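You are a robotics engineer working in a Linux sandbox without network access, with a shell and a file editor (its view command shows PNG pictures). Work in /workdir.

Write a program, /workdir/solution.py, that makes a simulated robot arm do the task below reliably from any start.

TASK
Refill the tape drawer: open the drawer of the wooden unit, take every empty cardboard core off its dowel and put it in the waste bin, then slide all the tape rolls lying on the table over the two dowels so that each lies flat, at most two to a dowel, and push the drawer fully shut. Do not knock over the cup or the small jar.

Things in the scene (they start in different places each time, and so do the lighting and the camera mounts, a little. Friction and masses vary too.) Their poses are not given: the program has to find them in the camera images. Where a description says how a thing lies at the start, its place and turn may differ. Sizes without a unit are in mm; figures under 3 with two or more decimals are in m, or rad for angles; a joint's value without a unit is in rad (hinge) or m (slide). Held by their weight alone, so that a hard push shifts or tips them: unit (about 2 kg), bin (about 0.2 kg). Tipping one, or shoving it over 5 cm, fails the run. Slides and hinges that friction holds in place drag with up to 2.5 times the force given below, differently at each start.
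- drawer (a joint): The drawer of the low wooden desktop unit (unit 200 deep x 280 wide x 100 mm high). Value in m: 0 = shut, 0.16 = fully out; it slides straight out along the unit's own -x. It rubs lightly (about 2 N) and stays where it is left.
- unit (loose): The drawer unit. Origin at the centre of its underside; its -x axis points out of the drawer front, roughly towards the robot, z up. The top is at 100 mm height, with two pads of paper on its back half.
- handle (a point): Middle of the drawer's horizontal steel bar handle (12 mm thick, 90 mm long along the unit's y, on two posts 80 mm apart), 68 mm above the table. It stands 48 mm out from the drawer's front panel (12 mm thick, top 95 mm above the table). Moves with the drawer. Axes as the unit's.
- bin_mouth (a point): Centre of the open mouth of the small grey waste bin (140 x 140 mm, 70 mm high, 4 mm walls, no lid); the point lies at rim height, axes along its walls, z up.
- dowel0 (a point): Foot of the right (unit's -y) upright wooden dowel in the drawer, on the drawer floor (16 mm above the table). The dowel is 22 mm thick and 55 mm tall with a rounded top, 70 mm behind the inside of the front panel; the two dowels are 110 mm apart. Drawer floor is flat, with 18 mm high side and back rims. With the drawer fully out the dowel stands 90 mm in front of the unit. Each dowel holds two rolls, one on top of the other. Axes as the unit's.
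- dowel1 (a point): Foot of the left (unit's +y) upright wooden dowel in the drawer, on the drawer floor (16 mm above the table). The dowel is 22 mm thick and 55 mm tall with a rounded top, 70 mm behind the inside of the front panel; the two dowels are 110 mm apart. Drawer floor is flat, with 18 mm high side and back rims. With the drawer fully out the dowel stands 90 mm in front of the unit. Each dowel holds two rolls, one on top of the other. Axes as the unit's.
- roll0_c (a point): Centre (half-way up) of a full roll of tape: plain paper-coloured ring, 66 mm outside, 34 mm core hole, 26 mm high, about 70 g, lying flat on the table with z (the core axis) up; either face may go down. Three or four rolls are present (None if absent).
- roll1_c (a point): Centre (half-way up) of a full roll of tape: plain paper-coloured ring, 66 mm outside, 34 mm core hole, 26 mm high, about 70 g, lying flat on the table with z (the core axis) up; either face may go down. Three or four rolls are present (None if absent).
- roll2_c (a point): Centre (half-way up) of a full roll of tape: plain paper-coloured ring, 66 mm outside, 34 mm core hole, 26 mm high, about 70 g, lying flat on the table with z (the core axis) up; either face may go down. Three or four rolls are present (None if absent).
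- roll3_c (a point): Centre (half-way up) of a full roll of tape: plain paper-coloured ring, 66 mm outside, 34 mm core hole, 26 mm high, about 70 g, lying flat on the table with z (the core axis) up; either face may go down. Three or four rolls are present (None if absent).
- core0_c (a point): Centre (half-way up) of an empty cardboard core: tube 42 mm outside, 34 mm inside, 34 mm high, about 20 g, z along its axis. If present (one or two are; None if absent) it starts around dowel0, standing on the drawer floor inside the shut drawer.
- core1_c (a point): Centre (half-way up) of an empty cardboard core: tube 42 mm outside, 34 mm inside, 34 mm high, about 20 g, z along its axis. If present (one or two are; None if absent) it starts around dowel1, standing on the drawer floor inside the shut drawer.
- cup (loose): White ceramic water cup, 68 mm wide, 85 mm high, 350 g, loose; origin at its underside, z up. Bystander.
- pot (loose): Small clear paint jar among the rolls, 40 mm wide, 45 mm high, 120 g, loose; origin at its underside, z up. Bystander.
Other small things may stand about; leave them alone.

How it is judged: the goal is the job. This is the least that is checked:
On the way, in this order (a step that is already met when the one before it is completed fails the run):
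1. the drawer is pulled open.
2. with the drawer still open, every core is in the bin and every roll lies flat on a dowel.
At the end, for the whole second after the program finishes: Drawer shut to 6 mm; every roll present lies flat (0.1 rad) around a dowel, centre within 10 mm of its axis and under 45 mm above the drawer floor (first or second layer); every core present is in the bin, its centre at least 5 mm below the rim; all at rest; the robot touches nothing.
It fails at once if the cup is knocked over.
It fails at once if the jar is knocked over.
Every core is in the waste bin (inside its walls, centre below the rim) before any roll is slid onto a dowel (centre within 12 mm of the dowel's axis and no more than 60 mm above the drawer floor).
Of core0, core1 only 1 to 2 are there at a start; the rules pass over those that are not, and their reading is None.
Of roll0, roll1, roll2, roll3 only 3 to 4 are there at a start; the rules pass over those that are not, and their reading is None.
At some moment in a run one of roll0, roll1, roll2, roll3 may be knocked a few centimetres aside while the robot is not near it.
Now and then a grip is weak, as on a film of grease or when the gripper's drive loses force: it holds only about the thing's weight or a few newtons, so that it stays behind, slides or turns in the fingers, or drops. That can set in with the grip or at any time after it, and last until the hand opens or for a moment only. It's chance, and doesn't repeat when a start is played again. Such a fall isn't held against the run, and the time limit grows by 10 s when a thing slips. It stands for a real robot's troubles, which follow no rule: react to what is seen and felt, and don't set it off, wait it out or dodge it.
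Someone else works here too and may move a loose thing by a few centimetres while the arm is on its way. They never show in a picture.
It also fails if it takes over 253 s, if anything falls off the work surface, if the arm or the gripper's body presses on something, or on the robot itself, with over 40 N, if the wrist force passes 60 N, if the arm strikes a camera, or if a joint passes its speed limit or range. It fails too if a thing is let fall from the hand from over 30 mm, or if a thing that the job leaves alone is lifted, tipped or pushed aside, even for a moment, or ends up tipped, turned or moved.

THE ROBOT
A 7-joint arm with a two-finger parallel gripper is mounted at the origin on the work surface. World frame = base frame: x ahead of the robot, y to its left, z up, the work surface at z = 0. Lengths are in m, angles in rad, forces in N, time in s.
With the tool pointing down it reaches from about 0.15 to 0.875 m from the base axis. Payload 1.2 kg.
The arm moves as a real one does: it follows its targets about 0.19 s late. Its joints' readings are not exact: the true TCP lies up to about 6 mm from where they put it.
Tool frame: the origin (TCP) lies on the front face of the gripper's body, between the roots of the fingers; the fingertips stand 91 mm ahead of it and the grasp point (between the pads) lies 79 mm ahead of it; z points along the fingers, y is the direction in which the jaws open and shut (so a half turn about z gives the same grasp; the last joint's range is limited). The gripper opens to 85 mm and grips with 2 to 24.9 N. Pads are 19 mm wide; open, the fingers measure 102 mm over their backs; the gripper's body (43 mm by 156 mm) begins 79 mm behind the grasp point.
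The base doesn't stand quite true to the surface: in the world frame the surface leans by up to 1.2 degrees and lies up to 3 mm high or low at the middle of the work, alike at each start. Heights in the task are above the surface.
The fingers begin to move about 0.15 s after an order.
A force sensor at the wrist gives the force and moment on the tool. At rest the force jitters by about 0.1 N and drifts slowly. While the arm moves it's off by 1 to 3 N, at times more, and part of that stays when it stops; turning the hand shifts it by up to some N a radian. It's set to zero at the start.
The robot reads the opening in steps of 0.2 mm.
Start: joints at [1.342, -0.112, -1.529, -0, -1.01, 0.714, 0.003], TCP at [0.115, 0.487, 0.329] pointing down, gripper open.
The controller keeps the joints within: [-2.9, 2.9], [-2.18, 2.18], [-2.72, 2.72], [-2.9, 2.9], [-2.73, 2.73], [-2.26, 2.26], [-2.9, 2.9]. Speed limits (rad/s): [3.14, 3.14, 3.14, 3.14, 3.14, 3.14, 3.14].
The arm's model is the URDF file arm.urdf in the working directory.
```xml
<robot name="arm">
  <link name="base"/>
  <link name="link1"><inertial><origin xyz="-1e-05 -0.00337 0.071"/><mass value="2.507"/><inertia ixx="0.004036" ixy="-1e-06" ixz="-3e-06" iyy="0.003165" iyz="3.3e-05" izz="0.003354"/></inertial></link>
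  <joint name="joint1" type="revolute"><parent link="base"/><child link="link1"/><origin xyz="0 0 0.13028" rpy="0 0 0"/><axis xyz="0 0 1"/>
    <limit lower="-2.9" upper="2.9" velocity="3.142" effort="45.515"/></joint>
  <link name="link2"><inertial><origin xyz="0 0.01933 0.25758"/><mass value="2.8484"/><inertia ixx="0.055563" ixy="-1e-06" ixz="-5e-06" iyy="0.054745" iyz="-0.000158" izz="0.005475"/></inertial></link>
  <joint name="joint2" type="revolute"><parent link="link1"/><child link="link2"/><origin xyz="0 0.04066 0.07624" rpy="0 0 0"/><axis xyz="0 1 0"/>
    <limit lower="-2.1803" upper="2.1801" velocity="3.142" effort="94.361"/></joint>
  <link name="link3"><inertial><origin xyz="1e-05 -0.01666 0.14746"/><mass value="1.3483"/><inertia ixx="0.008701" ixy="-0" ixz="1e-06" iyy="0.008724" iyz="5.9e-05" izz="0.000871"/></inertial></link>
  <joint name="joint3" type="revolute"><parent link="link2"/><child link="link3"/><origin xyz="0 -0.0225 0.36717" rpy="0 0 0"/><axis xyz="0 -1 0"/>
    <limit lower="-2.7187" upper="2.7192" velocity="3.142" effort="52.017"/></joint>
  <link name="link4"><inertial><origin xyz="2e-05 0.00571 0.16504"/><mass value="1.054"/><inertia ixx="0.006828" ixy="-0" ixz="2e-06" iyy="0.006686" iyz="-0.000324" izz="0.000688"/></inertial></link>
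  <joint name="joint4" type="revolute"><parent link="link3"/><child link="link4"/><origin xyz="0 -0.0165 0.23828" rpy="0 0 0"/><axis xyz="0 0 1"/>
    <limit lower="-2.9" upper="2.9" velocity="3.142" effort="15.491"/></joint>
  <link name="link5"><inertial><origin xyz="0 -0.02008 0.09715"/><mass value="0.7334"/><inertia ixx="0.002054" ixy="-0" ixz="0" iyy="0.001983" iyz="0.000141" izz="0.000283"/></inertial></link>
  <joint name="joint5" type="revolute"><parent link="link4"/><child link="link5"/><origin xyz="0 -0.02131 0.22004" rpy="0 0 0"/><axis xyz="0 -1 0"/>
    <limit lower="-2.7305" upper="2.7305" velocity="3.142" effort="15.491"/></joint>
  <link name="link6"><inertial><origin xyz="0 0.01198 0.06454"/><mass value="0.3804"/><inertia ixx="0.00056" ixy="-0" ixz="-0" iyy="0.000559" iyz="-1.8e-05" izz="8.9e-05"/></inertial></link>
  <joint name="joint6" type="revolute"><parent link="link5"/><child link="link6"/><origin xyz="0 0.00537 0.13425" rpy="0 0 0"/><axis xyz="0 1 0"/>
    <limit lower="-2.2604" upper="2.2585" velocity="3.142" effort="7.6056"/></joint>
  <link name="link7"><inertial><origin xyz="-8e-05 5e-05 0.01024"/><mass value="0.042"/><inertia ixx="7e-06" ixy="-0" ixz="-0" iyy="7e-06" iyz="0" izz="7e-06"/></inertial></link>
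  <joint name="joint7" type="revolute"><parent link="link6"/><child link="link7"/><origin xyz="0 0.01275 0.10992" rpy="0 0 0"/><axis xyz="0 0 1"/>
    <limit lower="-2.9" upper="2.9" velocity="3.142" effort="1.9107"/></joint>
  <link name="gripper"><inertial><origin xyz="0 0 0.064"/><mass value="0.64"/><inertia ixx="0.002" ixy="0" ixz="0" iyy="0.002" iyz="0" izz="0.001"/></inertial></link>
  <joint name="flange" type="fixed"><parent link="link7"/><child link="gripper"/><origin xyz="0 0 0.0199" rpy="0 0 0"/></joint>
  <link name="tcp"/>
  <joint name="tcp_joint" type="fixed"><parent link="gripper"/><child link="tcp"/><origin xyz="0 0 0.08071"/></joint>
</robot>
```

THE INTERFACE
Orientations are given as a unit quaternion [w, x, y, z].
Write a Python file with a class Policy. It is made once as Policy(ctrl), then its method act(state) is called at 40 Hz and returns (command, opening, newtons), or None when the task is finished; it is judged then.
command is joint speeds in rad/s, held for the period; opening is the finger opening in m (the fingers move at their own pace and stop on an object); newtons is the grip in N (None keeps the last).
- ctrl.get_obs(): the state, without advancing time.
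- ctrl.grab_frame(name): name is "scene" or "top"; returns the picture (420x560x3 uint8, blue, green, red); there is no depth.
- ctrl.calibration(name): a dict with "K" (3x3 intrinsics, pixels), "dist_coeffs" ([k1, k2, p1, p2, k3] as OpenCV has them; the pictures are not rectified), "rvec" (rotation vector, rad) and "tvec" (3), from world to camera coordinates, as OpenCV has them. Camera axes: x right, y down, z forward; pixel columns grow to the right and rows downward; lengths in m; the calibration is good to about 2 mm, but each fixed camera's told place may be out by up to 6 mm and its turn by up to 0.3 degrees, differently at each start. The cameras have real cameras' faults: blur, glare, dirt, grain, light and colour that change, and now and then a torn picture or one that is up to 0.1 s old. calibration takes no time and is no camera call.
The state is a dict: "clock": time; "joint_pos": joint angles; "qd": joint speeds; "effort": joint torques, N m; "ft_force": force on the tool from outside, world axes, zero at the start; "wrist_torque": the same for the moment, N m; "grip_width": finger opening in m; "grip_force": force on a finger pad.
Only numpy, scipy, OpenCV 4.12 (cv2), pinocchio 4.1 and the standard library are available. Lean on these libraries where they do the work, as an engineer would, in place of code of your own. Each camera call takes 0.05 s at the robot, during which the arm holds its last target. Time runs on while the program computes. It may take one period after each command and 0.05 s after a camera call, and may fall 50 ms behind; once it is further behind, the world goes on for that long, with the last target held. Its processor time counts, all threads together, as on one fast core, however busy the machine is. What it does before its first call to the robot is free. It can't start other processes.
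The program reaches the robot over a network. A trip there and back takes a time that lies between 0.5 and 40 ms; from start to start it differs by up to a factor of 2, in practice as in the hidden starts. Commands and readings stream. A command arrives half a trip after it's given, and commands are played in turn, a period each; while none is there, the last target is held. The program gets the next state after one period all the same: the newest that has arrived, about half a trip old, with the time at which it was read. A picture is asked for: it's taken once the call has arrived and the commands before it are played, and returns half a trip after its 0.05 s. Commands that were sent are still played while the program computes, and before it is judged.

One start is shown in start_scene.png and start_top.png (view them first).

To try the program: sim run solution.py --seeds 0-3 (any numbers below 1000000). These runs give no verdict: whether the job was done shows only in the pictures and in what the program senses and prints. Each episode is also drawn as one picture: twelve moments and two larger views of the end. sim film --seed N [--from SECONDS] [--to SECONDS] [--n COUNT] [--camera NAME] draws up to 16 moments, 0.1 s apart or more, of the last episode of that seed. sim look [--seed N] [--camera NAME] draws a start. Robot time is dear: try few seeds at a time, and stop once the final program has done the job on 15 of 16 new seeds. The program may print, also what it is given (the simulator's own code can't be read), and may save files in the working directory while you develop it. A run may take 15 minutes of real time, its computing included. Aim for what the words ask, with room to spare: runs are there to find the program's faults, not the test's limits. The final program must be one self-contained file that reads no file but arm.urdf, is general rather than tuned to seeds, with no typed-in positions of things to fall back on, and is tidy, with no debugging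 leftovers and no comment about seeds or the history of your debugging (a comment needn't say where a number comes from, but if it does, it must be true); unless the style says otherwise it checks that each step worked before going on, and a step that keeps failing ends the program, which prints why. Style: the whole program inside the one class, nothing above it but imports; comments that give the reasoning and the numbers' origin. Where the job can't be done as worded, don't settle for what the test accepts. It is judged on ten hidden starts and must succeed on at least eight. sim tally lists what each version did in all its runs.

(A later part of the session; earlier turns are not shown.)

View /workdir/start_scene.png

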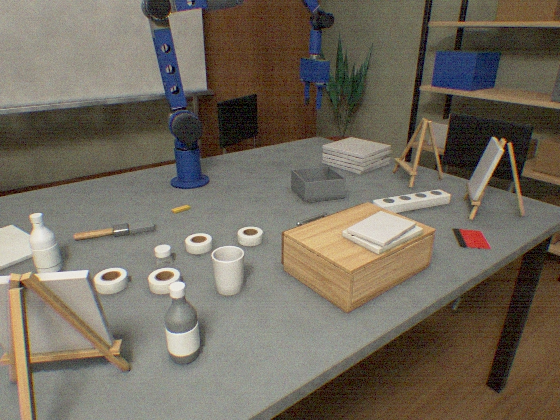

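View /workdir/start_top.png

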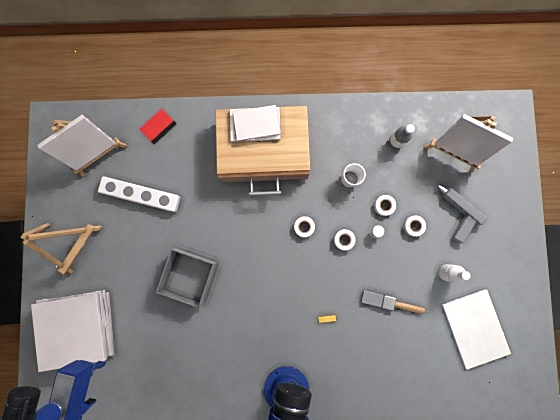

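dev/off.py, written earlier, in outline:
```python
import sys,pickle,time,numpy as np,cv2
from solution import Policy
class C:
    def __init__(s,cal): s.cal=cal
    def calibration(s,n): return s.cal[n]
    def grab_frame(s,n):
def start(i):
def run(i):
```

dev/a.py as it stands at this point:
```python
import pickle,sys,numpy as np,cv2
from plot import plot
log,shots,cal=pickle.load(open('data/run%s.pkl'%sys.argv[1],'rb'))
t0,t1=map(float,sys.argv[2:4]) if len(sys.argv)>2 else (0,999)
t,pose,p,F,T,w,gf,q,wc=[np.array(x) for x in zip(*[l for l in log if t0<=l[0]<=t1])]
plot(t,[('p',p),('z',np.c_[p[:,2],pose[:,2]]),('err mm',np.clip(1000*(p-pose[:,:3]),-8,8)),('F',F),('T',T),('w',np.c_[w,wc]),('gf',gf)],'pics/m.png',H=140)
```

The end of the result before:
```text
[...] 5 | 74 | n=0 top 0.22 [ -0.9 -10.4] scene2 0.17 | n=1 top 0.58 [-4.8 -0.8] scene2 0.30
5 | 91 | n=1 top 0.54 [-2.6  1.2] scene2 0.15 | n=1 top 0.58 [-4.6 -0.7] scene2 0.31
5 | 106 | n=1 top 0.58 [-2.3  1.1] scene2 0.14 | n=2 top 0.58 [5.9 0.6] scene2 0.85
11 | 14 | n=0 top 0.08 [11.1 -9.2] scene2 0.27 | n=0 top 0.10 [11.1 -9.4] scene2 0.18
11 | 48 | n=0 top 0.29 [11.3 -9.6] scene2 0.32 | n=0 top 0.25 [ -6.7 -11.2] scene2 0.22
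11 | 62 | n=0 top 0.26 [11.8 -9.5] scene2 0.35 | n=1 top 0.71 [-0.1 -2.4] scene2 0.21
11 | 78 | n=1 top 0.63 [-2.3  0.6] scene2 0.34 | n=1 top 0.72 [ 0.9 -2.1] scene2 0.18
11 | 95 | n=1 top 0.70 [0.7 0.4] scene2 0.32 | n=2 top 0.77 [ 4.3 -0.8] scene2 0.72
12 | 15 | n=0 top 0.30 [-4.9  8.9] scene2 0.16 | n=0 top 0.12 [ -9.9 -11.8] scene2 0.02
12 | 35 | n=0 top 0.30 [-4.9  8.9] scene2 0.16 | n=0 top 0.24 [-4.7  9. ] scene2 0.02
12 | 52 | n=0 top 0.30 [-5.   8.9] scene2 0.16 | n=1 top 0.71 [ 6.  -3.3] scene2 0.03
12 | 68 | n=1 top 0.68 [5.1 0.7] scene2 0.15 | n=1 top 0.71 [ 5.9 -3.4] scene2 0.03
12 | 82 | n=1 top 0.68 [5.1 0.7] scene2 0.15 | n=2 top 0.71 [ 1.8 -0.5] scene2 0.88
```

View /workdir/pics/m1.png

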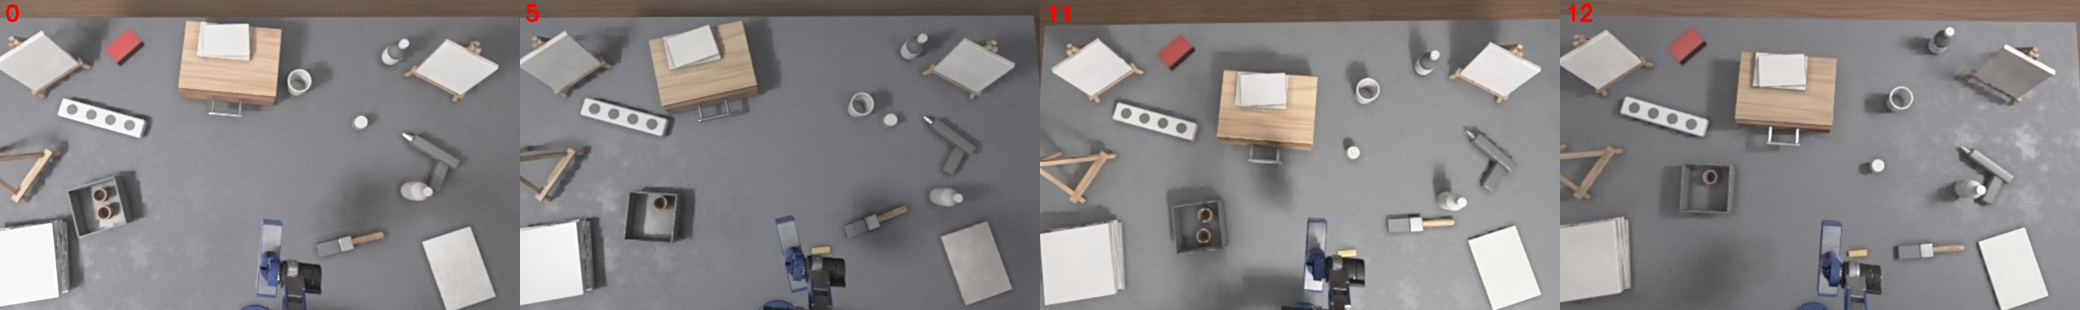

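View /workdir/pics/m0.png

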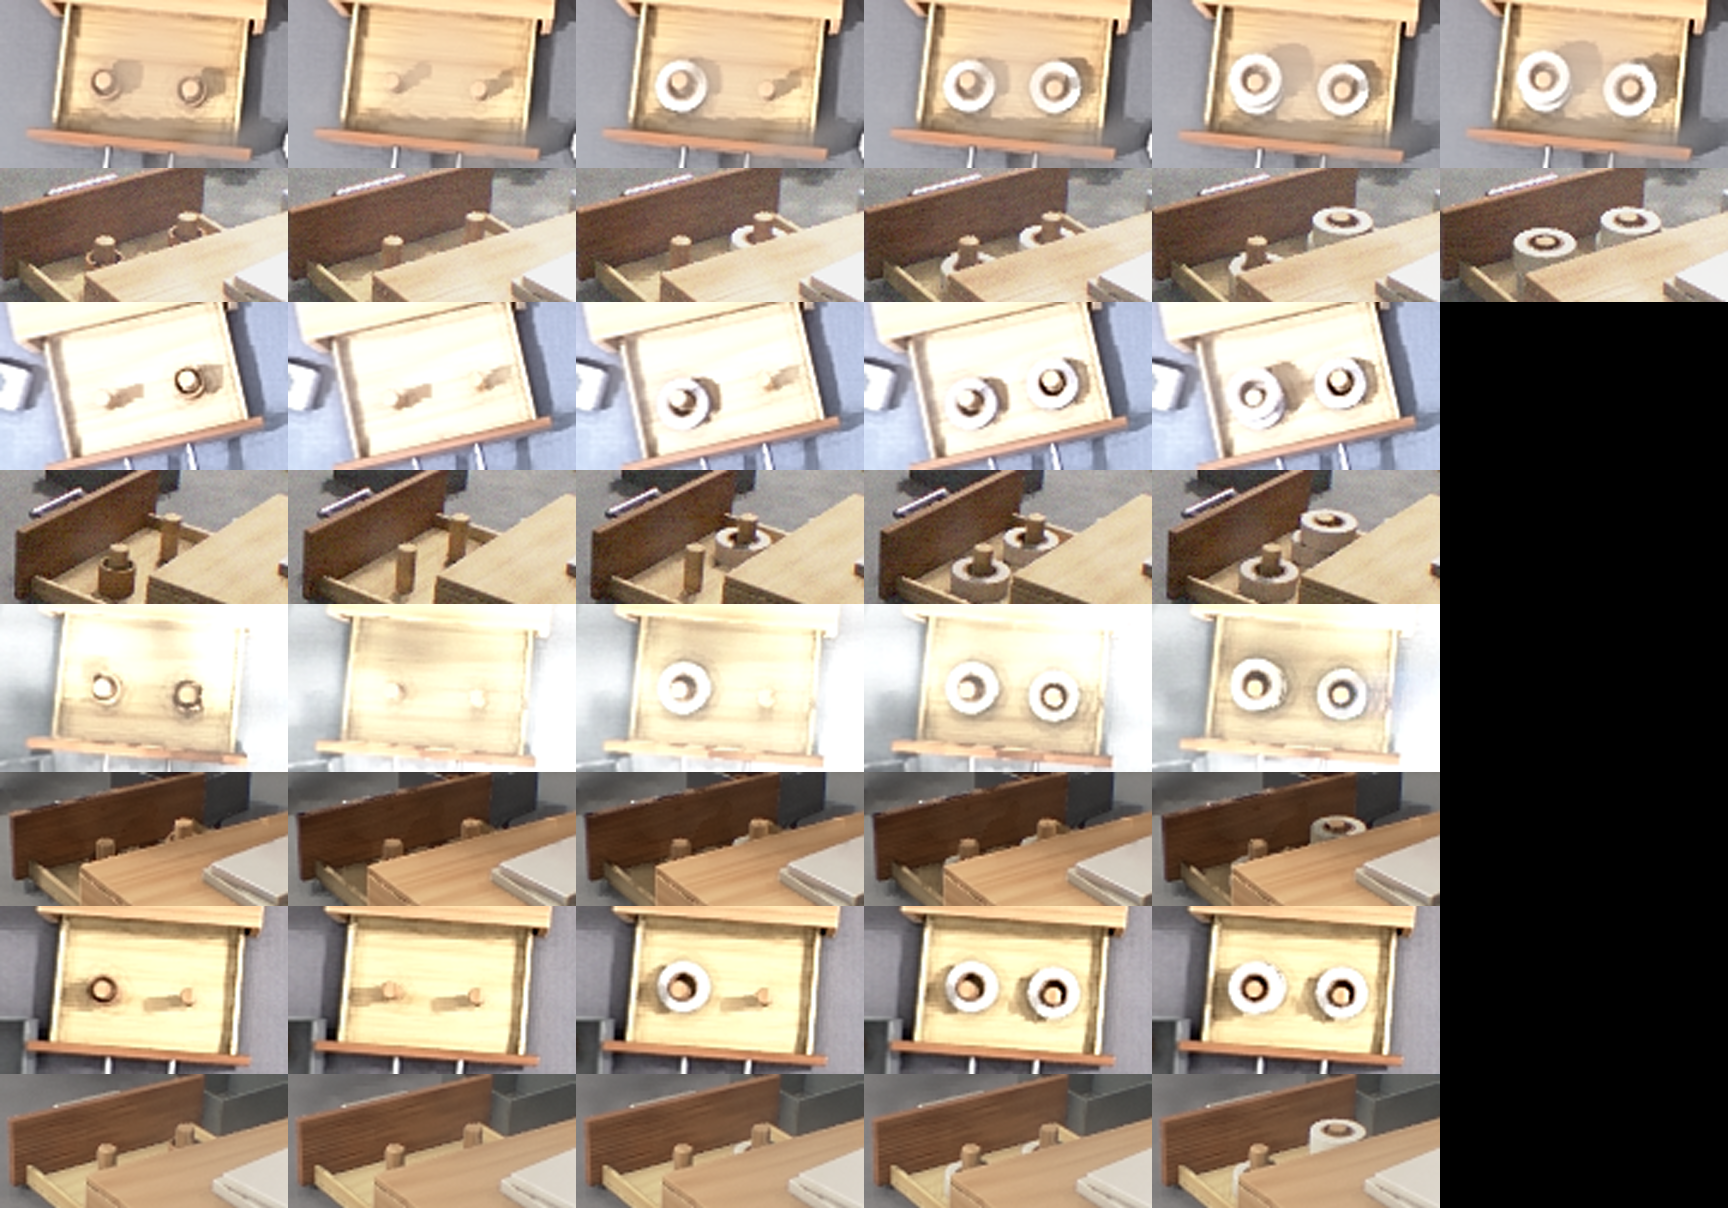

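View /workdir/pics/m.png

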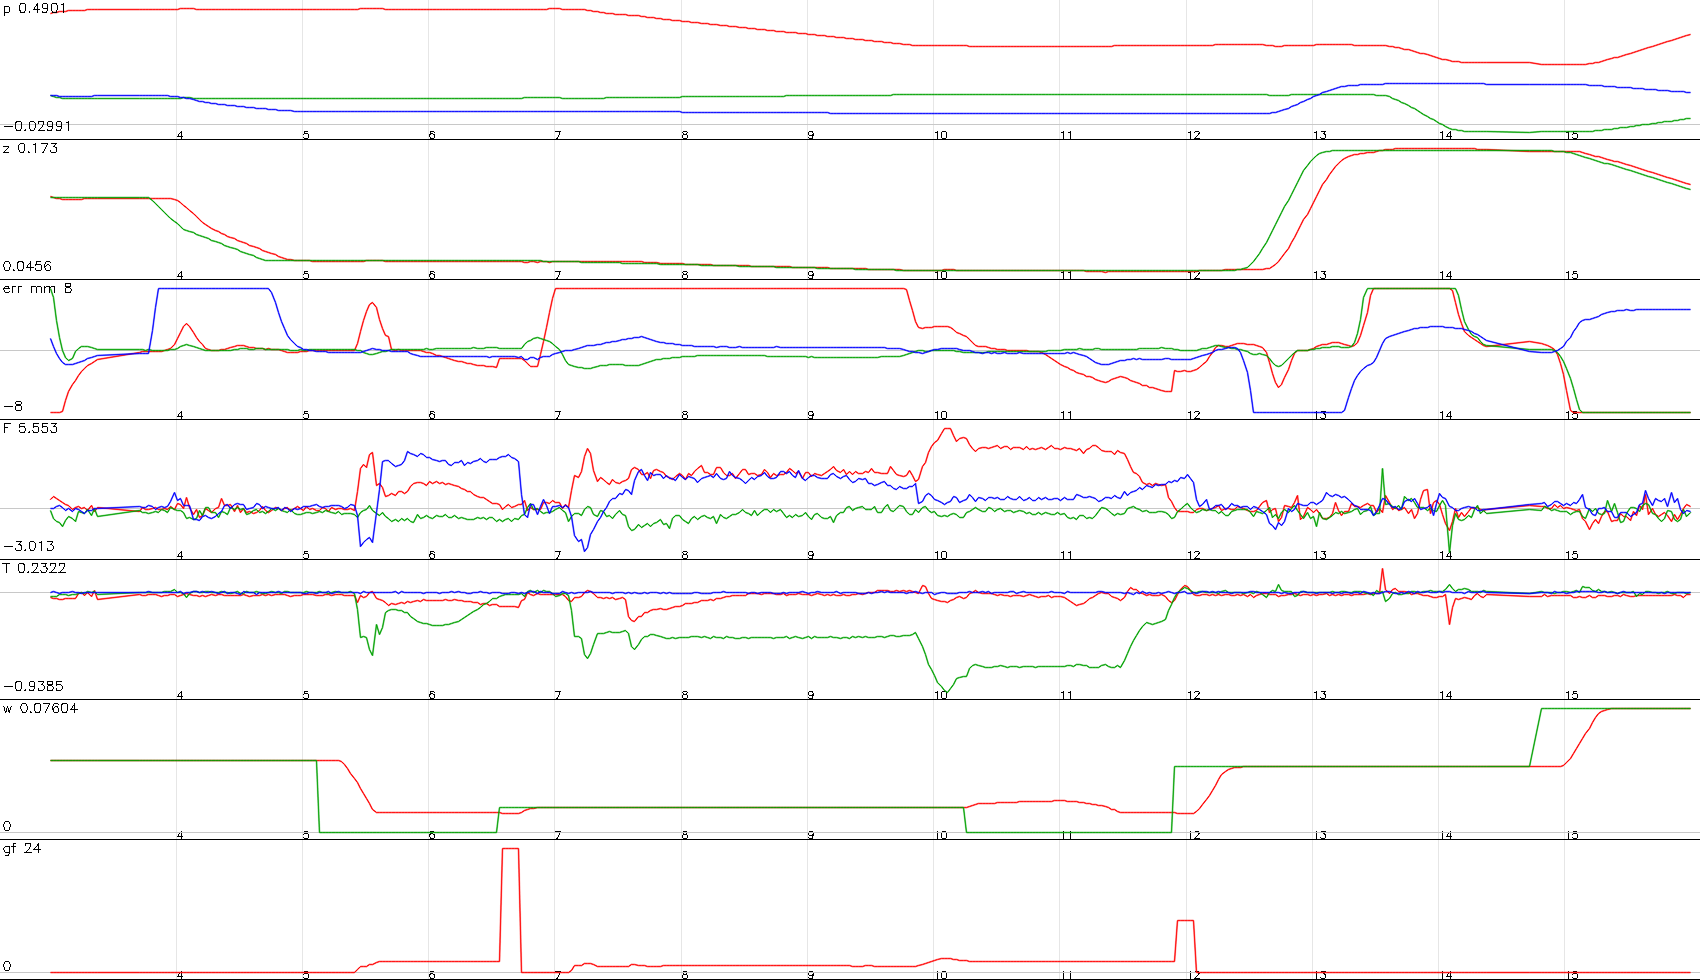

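```bash
cd /workdir; cat > dev/ih.py <<'E'
from off import *
for i in map(int,sys.argv[1:]):
    p,log,shots=run(i)
    t,pose,pm,F,T,w,gf,q,wc=[np.array(x) for x in zip(*log)]
    hold=(gf>20)&(abs(w-.066)<.004); st=np.where(np.diff(hold*1)>0)[0]; en=np.where(np.diff(hold*1)<0)[0]
    print(i,'offset',shots[-1]['offset']*1e3, 'lean?',p.top.eye-p.top.told_eye)
    for a,b in zip(st,en):
        if t[b]-t[a]<1: continue
        s=[s for s in shots if s['st']['clock']>t[b]]
        if not s: continue
        goto(p,s[0]); p.measure_travel(); z=.016 if pm[b,2]<.03 else .042
        if pm[b,2]<.011: z=0
        c,sc=p.best_ring([p.top],p.roll_shape(z,.038),pm[b,:2],.014)
        e=p.relative(np.r_[pm[b,:2],pose[b,3]],c)*1e3
        print('   pick',pm[a],'yaw %.2f -> %.2f'%(pose[a,3],pose[b,3]),'place',pm[b],'along %.1f cross %.1f'%tuple(e),'world err',e[1]*p.heading(pose[a,3]+np.pi/2), 'trk',(pm[a]-pose[a,:3])*1e3)
E
python3 dev/ih.py 0 5 11 12 4
```

```text
0 offset [ 3.928 -3.042  0.   ] lean? [-0.008 -0.002  0.002]
   pick [ 0.571 -0.034  0.003] yaw 0.91 -> 0.91 place [ 0.515 -0.12   0.003] along 1.7 cross -2.2 world err [ 1.718 -1.342] trk [-2.592 -0.016 -2.906]
   pick [ 0.338 -0.166  0.005] yaw 2.93 -> 1.47 place [0.598 0.144 0.018] along 0.2 cross 3.8 world err [-0.788 -3.709] trk [-1.256  0.587 -1.544]
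   pick [ 0.473 -0.276  0.005] yaw 0.35 -> 1.47 place [0.587 0.034 0.017] along -0.3 cross -5.0 world err [ 1.695 -4.657] trk [-2.024  1.246 -2.777]
   pick [ 0.515 -0.119  0.003] yaw 0.28 -> 1.47 place [0.597 0.144 0.042] along 0.8 cross -4.1 world err [ 1.142 -3.982] trk [-2.475  0.623 -2.685]
   pick [ 0.607 -0.2    0.004] yaw 2.79 -> 1.47 place [0.586 0.034 0.043] along 0.2 cross 1.5 world err [-0.529 -1.453] trk [-2.515  0.935 -3.789]
5 offset [ 3.421 -0.161  0.   ] lean? [-0.007 -0.007  0.003]
   pick [ 0.629 -0.1    0.003] yaw 3.07 -> 2.25 place [0.582 0.146 0.125] along -10.7 cross -7.4 world err [0.519 7.427] trk [-2.845  0.359 -3.658]
   pick [0.579 0.157 0.125] yaw 2.18 -> 1.79 place [0.569 0.225 0.018] along -0.7 cross 4.1 world err [-3.327 -2.343] trk [  5.506 -29.055   2.979]
   pick [ 0.424 -0.277  0.005] yaw 3.35 -> 1.79 place [0.599 0.119 0.017] along 0.8 cross 8.3 world err [ 1.725 -8.113] trk [-1.834  1.392 -2.521]
   pick [ 0.524 -0.188  0.004] yaw 0.49 -> 1.78 place [0.57  0.226 0.041] along 0.1 cross -6.1 world err [ 2.88  -5.417] trk [-2.159  0.952 -2.867]
11 offset [6.235 2.565 0.   ] lean? [-0.004 -0.006 -0.002]
   pick [ 0.398 -0.209  0.006] yaw 1.95 -> 1.49 place [0.463 0.168 0.017] along -2.5 cross -0.1 world err [0.138 0.056] trk [-1.701  0.725 -1.988]
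   pick [ 0.534 -0.295  0.005] yaw 2.23 -> 1.49 place [0.454 0.058 0.017] along 0.3 cross 3.0 world err [-2.391 -1.868] trk [-2.957  1.882 -3.655]
   pick [ 0.635 -0.124  0.002] yaw 0.28 -> 1.49 place [0.455 0.17  0.043] along -2.4 cross -11.2 world err [  3.095 -10.792] trk [-1.615  0.849 -3.824]
12 offset [ 2.086 -2.066  0.   ] lean? [-0.006 -0.005  0.002]
   pick [ 0.533 -0.38   0.005] yaw 0.49 -> 1.51 place [0.512 0.153 0.016] along -3.5 cross -6.2 world err [ 2.928 -5.507] trk [-2.121  0.223 -4.031]
   pick [ 0.343 -0.388  0.007] yaw 0.77 -> 1.51 place [0.505 0.043 0.018] along 0.7 cross -5.1 world err [ 3.55  -3.676] trk [-1.584  1.695 -2.642]
   pick [ 0.606 -0.242  0.004] yaw 1.47 -> 1.51 place [0.512 0.153 0.042] along -0.5 cross -2.0 world err [ 1.971 -0.207] trk [-2.14   0.028 -4.049]
4 offset [ 6.433 -0.103  0.   ] lean? [-0.006 -0.006  0.004]
   pick [ 0.503 -0.164  0.004] yaw 1.26 -> 1.49 place [0.502 0.226 0.016] along -0.8 cross -5.0 world err [ 4.711 -1.531] trk [-2.137  0.676 -2.748]
   pick [ 0.372 -0.259  0.006] yaw 1.33 -> 1.49 place [0.492 0.117 0.017] along 0.8 cross -2.6 world err [ 2.522 -0.629] trk [-1.761  1.125 -2.222]
```

```bash
cd /workdir; cat > dev/hand.py <<'E'
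from off import *
import pinocchio as pin
ims=[]
p,log,shots=run(12)
for s in shots:
    p.state=s['st']; m=p.measured()
    if m[1]>-.1 and not s['holding']: continue
    goto(p,s); pin.framesForwardKinematics(p.model,p.data,s['st']['joint_pos']); H=p.data.oMf[p.tcp]; w=s['st']['grip_width']/2
    col=[]
    for cam in p.cams:
        c=p.project(cam,H.act(np.array([0,0,.01]))).astype(int); o=c-[48,55]; K=4
        im=cv2.warpAffine(cam.img,np.array([[K,0,-K*o[0]],[0,K,-K*o[1]]],float),(96*K,110*K),flags=2).clip(0,255).astype('uint8')
        pts=[(x,y,z) for x in (-.0215,.0215) for y in (-.078,.078) for z in (0,-.07)]+[(x,sg*y,z) for x in (-.0095,.0095) for sg in (-1,1) for y in (w,w+.0085) for z in (.091,)]
        for q in pts: cv2.circle(im,((p.project(cam,H.act(np.array(q))-s['offset'])-o)*K).round().astype(int).tolist(),2,(0,0,255),-1)
        col.append(im)
    ims.append(np.vstack(col)); print(s['st']['clock'],m)
cv2.imwrite('pics/m.png',np.hstack(ims[1:6]))
E
python3 dev/hand.py
```

View /workdir/pics/m.png

```text
29.6167 [0.437 0.316 0.122]
38.0167 [ 0.536 -0.383  0.169]
46.0 [0.513 0.151 0.122]
54.3167 [ 0.346 -0.391  0.169]
62.05 [0.506 0.041 0.122]
70.025 [ 0.609 -0.245  0.169]
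76.775 [0.515 0.151 0.123]
```

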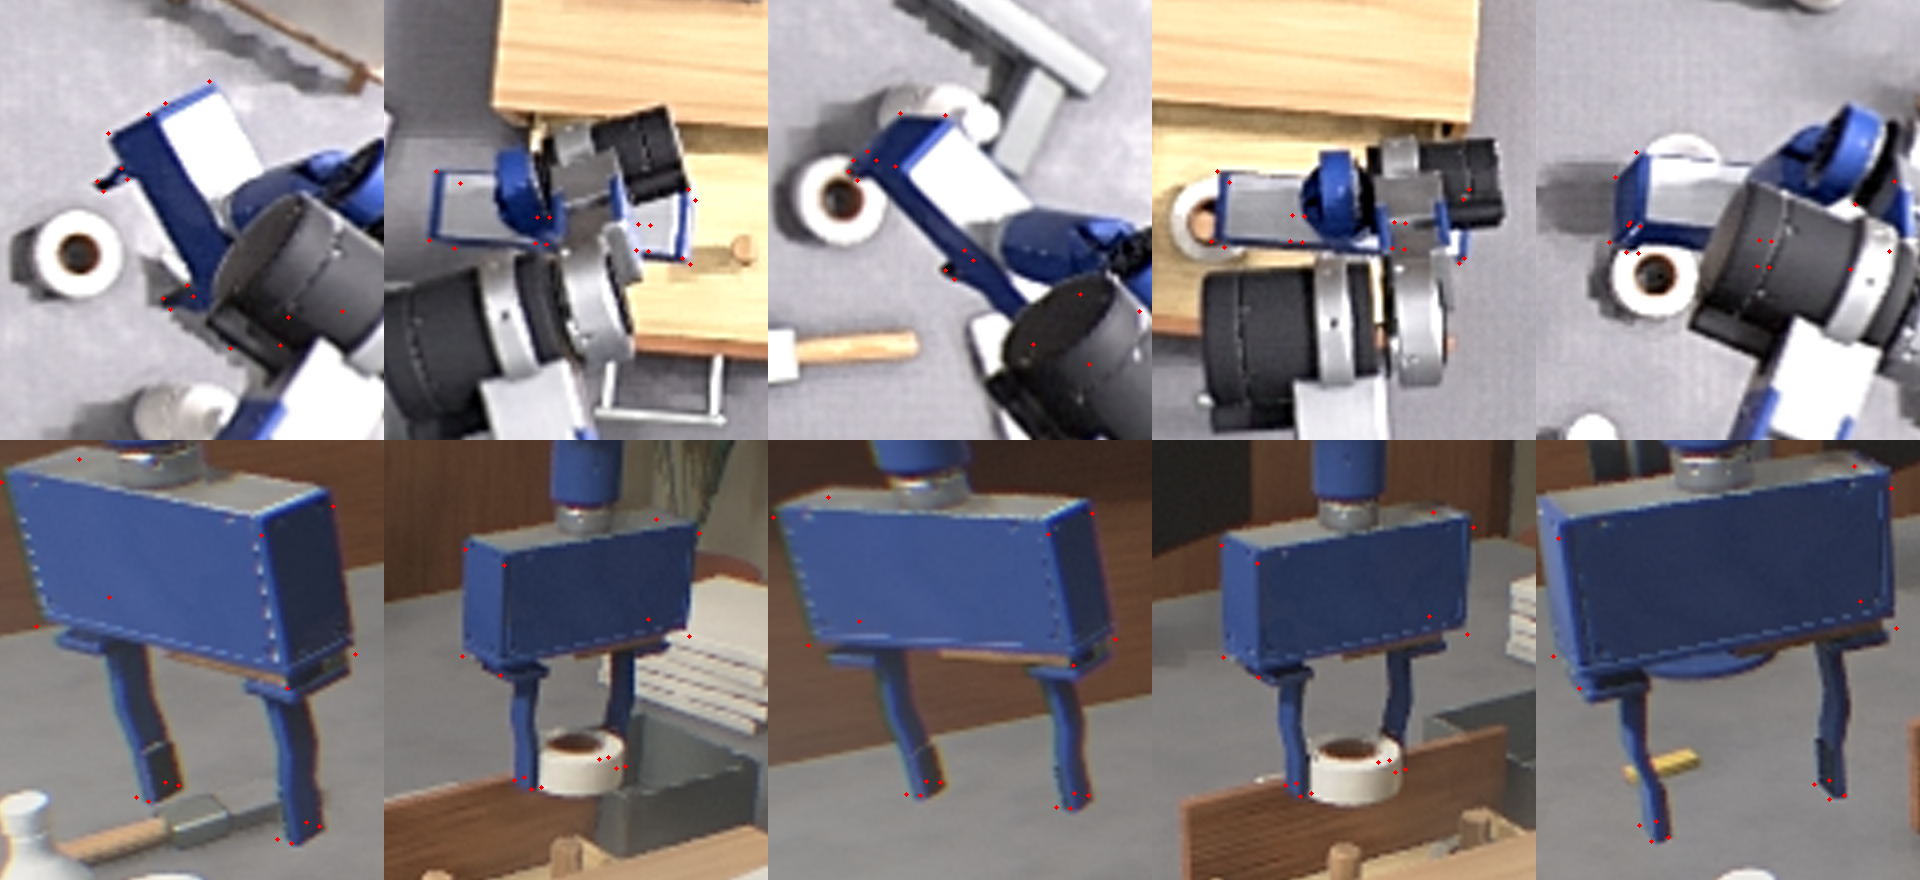

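```bash
cd /workdir; cat > dev/hand2.py <<'E'
from off import *
import pinocchio as pin
for i in (0,5,11,12,4):
  p,log,shots=run(i); t=np.array([l[0] for l in log]); Q=np.array([l[7] for l in log]); print(i)
  for s in shots[1:]:
    p.state=s['st']; m=p.measured(); goto(p,s)
    pin.framesForwardKinematics(p.model,p.data,s['st']['joint_pos']); H=p.data.oMf[p.tcp]; cam=p.scene
    v=H.translation-cam.eye; lat=np.array([v[1],-v[0],0])/np.hypot(*v[:2])
    cs=[(x,y) for x in (-.0215,.0215) for y in (-.078,.078)]; u=[p.project(cam,H.act(np.array([x,y,-.04])))[0] for x,y in cs]
    d=np.arange(-.016,.0161,.0005); blue=cam.img[...,0]-cam.img[...,2]; out=[]
    for k,sg in ((np.argmin(u),1),(np.argmax(u),-1)):
        P=np.array([H.act(np.array([*cs[k],z])) for z in np.linspace(-.06,-.02,12)])
        pr=p.sample(blue,p.project(cam,P[:,None]+d[:,None]*lat)).mean(0); g=np.maximum(sg*(pr[6:]-pr[:-6]),0); g=np.maximum(g-.6*g.max(),1e-9); out.append((g*d[3:-3]).sum()/g.sum())
    j=np.searchsorted(t,s['st']['clock'])
    print('  ',m,'dq1 %5.2f'%(Q[j,0]-Q[max(j-30,0),0]),'lat',lat[:2],'err %.1f'%(np.mean(out)*1e3),'width %.1f'%((out[1]-out[0])*1e3),'-offset %.1f'%(-shots[-1]['offset']@lat*1e3),' RES %.1f'%((np.mean(out)+shots[-1]['offset']@lat)*1e3))
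E
python3 dev/hand2.py
```

```text
0
   [ 0.573 -0.033  0.169] dq1 -0.19 lat [0.593 0.805] err -1.2 width -0.5 -offset 0.1  RES -1.3
   [ 0.261 -0.029  0.17 ] dq1  0.07 lat [0.457 0.889] err 1.2 width 3.9 -offset 0.9  RES 0.3
   [0.622 0.084 0.121] dq1  0.04 lat [0.697 0.717] err 2.1 width -2.1 -offset -0.6  RES 2.6
   [ 0.261 -0.029  0.171] dq1 -0.26 lat [0.457 0.889] err -0.5 width 1.4 -offset 0.9  RES -1.4
   [0.589 0.033 0.121] dq1  0.03 lat [0.648 0.762] err 0.5 width -1.0 -offset -0.2  RES 0.7
   [0.39  0.456 0.123] dq1  0.24 lat [0.75  0.661] err 0.5 width 0.7 -offset -0.9  RES 1.4
   [0.6   0.144 0.122] dq1 -0.27 lat [0.716 0.698] err 1.1 width -3.3 -offset -0.7  RES 1.8
   [0.34  0.441 0.122] dq1  0.24 lat [0.727 0.687] err -0.2 width 0.8 -offset -0.8  RES 0.5
   [0.6   0.144 0.122] dq1 -0.27 lat [0.716 0.698] err 1.2 width -3.7 -offset -0.7  RES 1.9
   [ 0.265 -0.032  0.171] dq1 -0.22 lat [0.456 0.89 ] err -0.5 width 0.1 -offset 0.9  RES -1.4
   [ 0.342 -0.17   0.169] dq1 -0.08 lat [0.378 0.926] err 0.8 width 2.2 -offset 1.3  RES -0.5
   [0.6   0.141 0.122] dq1  0.12 lat [0.715 0.699] err -0.8 width -3.2 -offset -0.7  RES -0.1
   [ 0.265 -0.032  0.171] dq1 -0.21 lat [0.456 0.89 ] err -0.5 width 0.1 -offset 0.9  RES -1.5
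   [ 0.478 -0.281  0.169] dq1 -0.09 lat [0.321 0.947] err 0.6 width 1.6 -offset 1.6  RES -1.0
   [0.591 0.031 0.122] dq1  0.22 lat [0.648 0.762] err -2.4 width -0.4 -offset -0.2  RES -2.1
   [ 0.265 -0.033  0.171] dq1 -0.11 lat [0.456 0.89 ] err -0.8 width 0.5 -offset 0.9  RES -1.8
   [ 0.521 -0.123  0.169] dq1 -0.03 lat [0.493 0.87 ] err -0.2 width -2.7 -offset 0.7  RES -0.9
   [0.6   0.141 0.122] dq1  0.23 lat [0.715 0.7  ] err 0.2 width -2.6 -offset -0.7  RES 0.8
   [ 0.265 -0.032  0.171] dq1 -0.22 lat [0.456 0.89 ] err -0.6 width 0.4 -offset 0.9  RES -1.5
   [ 0.612 -0.204  0.169] dq1 -0.03 lat [0.463 0.886] err -1.6 width -3.9 -offset 0.9  RES -2.5
   [0.591 0.032 0.123] dq1  0.14 lat [0.648 0.762] err -2.4 width -0.4 -offset -0.2  RES -2.1
   [ 0.265 -0.033  0.171] dq1 -0.12 lat [0.456 0.89 ] err -1.2 width 2.5 -offset 0.9  RES -2.1
   [0.466 0.098 0.121] dq1  0.04 lat [0.625 0.781] err 0.3 width -0.9 -offset -0.1  RES 0.4
   [ 0.265 -0.032  0.171] dq1 -0.15 lat [0.456 0.89 ] err -0.2 width 0.2 -offset 0.9  RES -1.1
5
   [0.602 0.233 0.121] dq1 -0.20 lat [0.762 0.648] err -1.0 width -2.6 -offset -2.5  RES 1.5
   [ 0.261 -0.029  0.171] dq1 -0.24 lat [0.465 0.885] err -8.2 width 11.5 -offset -1.5  RES -6.8
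   [0.606 0.189 0.122] dq1  0.04 lat [0.745 0.667] err -1.2 width -2.8 -offset -2.4  RES 1.2
   [ 0.261 -0.029  0.171] dq1 -0.23 lat [0.465 0.885] err -7.6 width 11.6 -offset -1.5  RES -6.2
   [0.609 0.176 0.122] dq1  0.04 lat [0.741 0.671] err -1.0 width -3.6 -offset -2.4  RES 1.4
   [ 0.261 -0.029  0.171] dq1 -0.32 lat [0.465 0.885] err -7.1 width 12.3 -offset -1.4  RES -5.7
   [0.596 0.117 0.121] dq1  0.04 lat [0.706 0.708] err -0.6 width -3.9 -offset -2.3  RES 1.7
   [0.354 0.36  0.123] dq1  0.16 lat [0.707 0.708] err -4.4 width -1.0 -offset -2.3  RES -2.1
   [0.572 0.226 0.122] dq1 -0.26 lat [0.745 0.667] err -0.4 width -4.9 -offset -2.4  RES 2.0
   [ 0.264 -0.03   0.171] dq1 -0.29 lat [0.466 0.885] err -3.0 width 3.1 -offset -1.5  RES -1.5
   [ 0.634 -0.1    0.169] dq1 -0.01 lat [0.585 0.811] err -1.5 width -2.7 -offset -1.9  RES 0.3
   [0.572 0.226 0.122] dq1  0.07 lat [0.745 0.667] err -2.2 width -3.8 -offset -2.4  RES 0.2
   [ 0.264 -0.03   0.171] dq1 -0.29 lat [0.466 0.885] err -3.1 width 2.7 -offset -1.5  RES -1.6
   [ 0.428 -0.278  0.169] dq1 -0.07 lat [0.319 0.948] err 1.3 width 1.7 -offset -0.9  RES 2.3
   [0.596 0.119 0.123] dq1  0.14 lat [0.707 0.707] err -3.4 width -2.1 -offset -2.3  RES -1.1
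   [ 0.264 -0.029  0.171] dq1 -0.18 lat [0.467 0.885] err -3.7 width 3.1 -offset -1.5  RES -2.3
   [ 0.529 -0.189  0.169] dq1 -0.04 lat [0.447 0.894] err -2.3 width 1.6 -offset -1.4  RES -0.9
   [0.572 0.225 0.122] dq1  0.23 lat [0.745 0.667] err -0.9 width -3.9 -offset -2.4  RES 1.5
   [ 0.264 -0.03   0.171] dq1 -0.29 lat [0.466 0.885] err -2.5 width 2.9 -offset -1.5  RES -1.1
   [0.457 0.143 0.121] dq1  0.07 lat [0.653 0.758] err -2.9 width -1.6 -offset -2.1  RES -0.8
   [ 0.264 -0.029  0.171] dq1 -0.22 lat [0.467 0.884] err -7.5 width 12.2 -offset -1.5  RES -6.1
11
   [0.483 0.112 0.121] dq1 -0.27 lat [0.636 0.772] err -7.2 width 0.2 -offset -5.9  RES -1.3
   [ 0.26  -0.029  0.171] dq1 -0.44 lat [0.448 0.894] err -5.7 width -0.8 -offset -5.1  RES -0.6
   [0.456 0.059 0.121] dq1  0.04 lat [0.59  0.808] err -7.0 width -1.9 -offset -5.7  RES -1.3
   [0.33  0.303 0.123] dq1  0.28 lat [0.666 0.746] err -11.4 width -1.1 -offset -6.1  RES -5.4
   [0.466 0.17  0.122] dq1 -0.32 lat [0.659 0.752] err -8.6 width -2.3 -offset -6.0  RES -2.5
   [0.284 0.294 0.123] dq1  0.29 lat [0.644 0.765] err -11.1 width -1.7 -offset -6.0  RES -5.1
   [0.465 0.17  0.122] dq1 -0.30 lat [0.659 0.752] err -8.6 width -2.2 -offset -6.0  RES -2.6
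   [ 0.267 -0.027  0.171] dq1 -0.32 lat [0.452 0.892] err -6.8 width -0.5 -offset -5.1  RES -1.7
   [ 0.405 -0.207  0.169] dq1 -0.15 lat [0.355 0.935] err 2.7 width 12.9 -offset -4.6  RES 7.3
   [0.468 0.171 0.122] dq1  0.24 lat [0.661 0.75 ] err -9.1 width -1.2 -offset -6.0  RES -3.1
   [ 0.267 -0.027  0.171] dq1 -0.33 lat [0.452 0.892] err -6.8 width -0.7 -offset -5.1  RES -1.7
   [ 0.543 -0.293  0.169] dq1 -0.07 lat [0.316 0.949] err -1.1 width 5.9 -offset -4.4  RES 3.3
   [0.459 0.061 0.122] dq1  0.28 lat [0.593 0.806] err -7.9 width -2.1 -offset -5.8  RES -2.2
   [ 0.267 -0.027  0.171] dq1 -0.19 lat [0.452 0.892] err -6.9 width -0.6 -offset -5.1  RES -1.8
   [ 0.642 -0.122  0.169] dq1 -0.01 lat [0.55  0.835] err -5.7 width -1.0 -offset -5.6  RES -0.2
   [0.468 0.171 0.123] dq1  0.25 lat [0.661 0.75 ] err -9.3 width -1.5 -offset -6.0  RES -3.3
   [ 0.267 -0.027  0.171] dq1 -0.33 lat [0.452 0.892] err -6.8 width -0.4 -offset -5.1  RES -1.7
   [0.333 0.127 0.121] dq1  0.11 lat [0.577 0.817] err -7.5 width -3.1 -offset -5.7  RES -1.8
   [ 0.267 -0.027  0.171] dq1 -0.23 lat [0.452 0.892] err -5.9 width -1.1 -offset -5.1  RES -0.8
12
   [0.536 0.097 0.121] dq1 -0.23 lat [0.653 0.758] err -0.0 width -1.3 -offset 0.2  RES -0.2
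   [ 0.261 -0.03   0.171] dq1 -0.35 lat [0.451 0.893] err 1.6 width -0.8 -offset 0.9  RES 0.7
   [0.506 0.043 0.121] dq1  0.03 lat [0.604 0.797] err 0.5 width -1.9 -offset 0.4  RES 0.1
   [0.513 0.15  0.122] dq1  0.20 lat [0.671 0.741] err 0.1 width -1.1 -offset 0.1  RES -0.0
   [0.437 0.316 0.122] dq1  0.24 lat [0.714 0.7  ] err -0.9 width 0.1 -offset -0.0  RES -0.9
   [ 0.262 -0.031  0.171] dq1 -0.43 lat [0.45  0.893] err 1.9 width -1.0 -offset 0.9  RES 1.0
   [ 0.536 -0.383  0.169] dq1 -0.05 lat [0.213 0.977] err 2.8 width -5.0 -offset 1.6  RES 1.2
   [0.513 0.151 0.122] dq1  0.21 lat [0.671 0.741] err -0.7 width -0.9 -offset 0.1  RES -0.8
   [ 0.263 -0.031  0.171] dq1 -0.28 lat [0.451 0.893] err 1.7 width -1.0 -offset 0.9  RES 0.8
   [ 0.346 -0.391  0.169] dq1 -0.15 lat [0.163 0.987] err 3.2 width -4.3 -offset 1.7  RES 1.5
   [0.506 0.041 0.122] dq1  0.06 lat [0.603 0.798] err -0.6 width -1.7 -offset 0.4  RES -1.0
   [ 0.263 -0.031  0.171] dq1 -0.15 lat [0.45  0.893] err 1.8 width -1.0 -offset 0.9  RES 0.9
   [ 0.609 -0.245  0.169] dq1 -0.04 lat [0.408 0.913] err 1.4 width -3.4 -offset 1.0  RES 0.3
   [0.515 0.151 0.123] dq1  0.29 lat [0.672 0.74 ] err -1.0 width -1.3 -offset 0.1  RES -1.1
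   [ 0.263 -0.032  0.171] dq1 -0.27 lat [0.45  0.893] err 2.0 width -1.0 -offset 0.9  RES 1.1
   [0.38  0.104 0.121] dq1  0.08 lat [0.585 0.811] err -0.9 width -1.2 -offset 0.5  RES -1.4
   [ 0.263 -0.031  0.171] dq1 -0.20 lat [0.451 0.893] err 1.8 width -1.5 -offset 0.9  RES 0.9
4
   [0.571 0.166 0.121] dq1 -0.22 lat [0.699 0.715] err -3.6 width -2.0 -offset -4.4  RES 0.8
   [ 0.261 -0.03   0.171] dq1 -0.38 lat [0.442 0.897] err -2.1 width -0.4 -offset -2.8  RES 0.7
   [0.413 0.179 0.121] dq1  0.19 lat [0.632 0.775] err -4.8 width -1.1 -offset -4.0  RES -0.8
   [ 0.26  -0.029  0.171] dq1 -0.43 lat [0.442 0.897] err -2.1 width -0.5 -offset -2.8  RES 0.6
   [0.499 0.115 0.121] dq1  0.03 lat [0.636 0.772] err -3.8 width -2.0 -offset -4.0  RES 0.2
   [0.507 0.226 0.122] dq1  0.19 lat [0.698 0.716] err -4.3 width -1.9 -offset -4.4  RES 0.1
   [0.45  0.394 0.123] dq1  0.25 lat [0.742 0.67 ] err -5.4 width -0.4 -offset -4.7  RES -0.6
   [ 0.267 -0.029  0.171] dq1 -0.44 lat [0.444 0.896] err -3.9 width 2.8 -offset -2.8  RES -1.2
   [ 0.511 -0.165  0.169] dq1 -0.06 lat [0.431 0.902] err -2.7 width -0.9 -offset -2.7  RES 0.0
   [0.509 0.227 0.122] dq1  0.16 lat [0.699 0.715] err -6.7 width -2.3 -offset -4.4  RES -2.2
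   [ 0.267 -0.029  0.171] dq1 -0.33 lat [0.444 0.896] err -3.0 width 0.3 -offset -2.8  RES -0.3
   [ 0.379 -0.259  0.169] dq1 -0.19 lat [0.292 0.957] err 5.5 width 16.0 -offset -1.8  RES 7.2
   [0.498 0.117 0.122] dq1  0.25 lat [0.636 0.771] err -4.4 width -1.6 -offset -4.0  RES -0.4
   [ 0.267 -0.029  0.171] dq1 -0.25 lat [0.445 0.896] err -3.2 width 0.3 -offset -2.8  RES -0.4
```

```bash
cd /workdir; cat > dev/hand3.py <<'E'
from off import *
ims=[]
for i in (0,5,11,12,4):
  p,log,shots=run(i); print(i)
  for s in shots[1:]:
    if not s['holding'] or s['st']['grip_width']<.06: continue
    p.state=s['st']; p.offset=s['offset']; m=p.measured(); goto(p,s); cam=p.scene; cam.clear[:]=1
    v=m-cam.eye; lat=np.array([v[1],-v[0]])/np.hypot(*v[:2]); dep=v[:2]/np.hypot(*v[:2])
    c,sc=p.best_ring([cam],p.roll_shape(m[2]-.001,.03),m[:2],.03)
    print('  ',m,'%.2f'%sc,'lat %.1f depth %.1f  x by lat %.1f'%((c-m[:2])@lat*1e3,(c-m[:2])@dep*1e3,(c-m[:2])@lat/(lat@p.heading(p.unit[2]))*1e3))
E
python3 dev/hand3.py; python3 dev/a.py 11 80 94
```

View /workdir/pics/m.png

```text
0
   [0.596 0.144 0.122] 0.79 lat -2.6 depth -5.7  x by lat -4.1
   [0.588 0.034 0.122] 0.82 lat 1.1 depth -9.5  x by lat 2.0
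   [0.596 0.144 0.122] 0.80 lat 3.1 depth -9.2  x by lat 4.8
   [0.588 0.035 0.123] 0.81 lat -2.6 depth -4.9  x by lat -4.5
5
   [0.569 0.226 0.122] 0.60 lat -4.8 depth -14.7  x by lat -5.6
   [0.593 0.119 0.123] 0.61 lat -6.4 depth -5.4  x by lat -7.6
   [0.569 0.225 0.122] 0.64 lat 6.4 depth -7.8  x by lat 7.3
11
   [0.462 0.168 0.122] 0.87 lat -1.4 depth -7.7  x by lat -2.4
   [0.453 0.058 0.122] 0.89 lat -1.3 depth -2.4  x by lat -2.6
   [0.462 0.168 0.123] 0.88 lat 2.8 depth -11.5  x by lat 4.7
12
   [0.511 0.153 0.122] 0.79 lat 1.6 depth -8.3  x by lat 2.5
   [0.504 0.043 0.122] 0.81 lat 2.0 depth -10.7  x by lat 3.7
   [0.513 0.153 0.123] 0.76 lat 0.0 depth -6.0  x by lat 0.1
4
   [0.503 0.227 0.122] 0.87 lat -0.2 depth -8.6  x by lat -0.3
   [0.491 0.117 0.122] 0.91 lat 1.4 depth -8.6  x by lat 2.4
```

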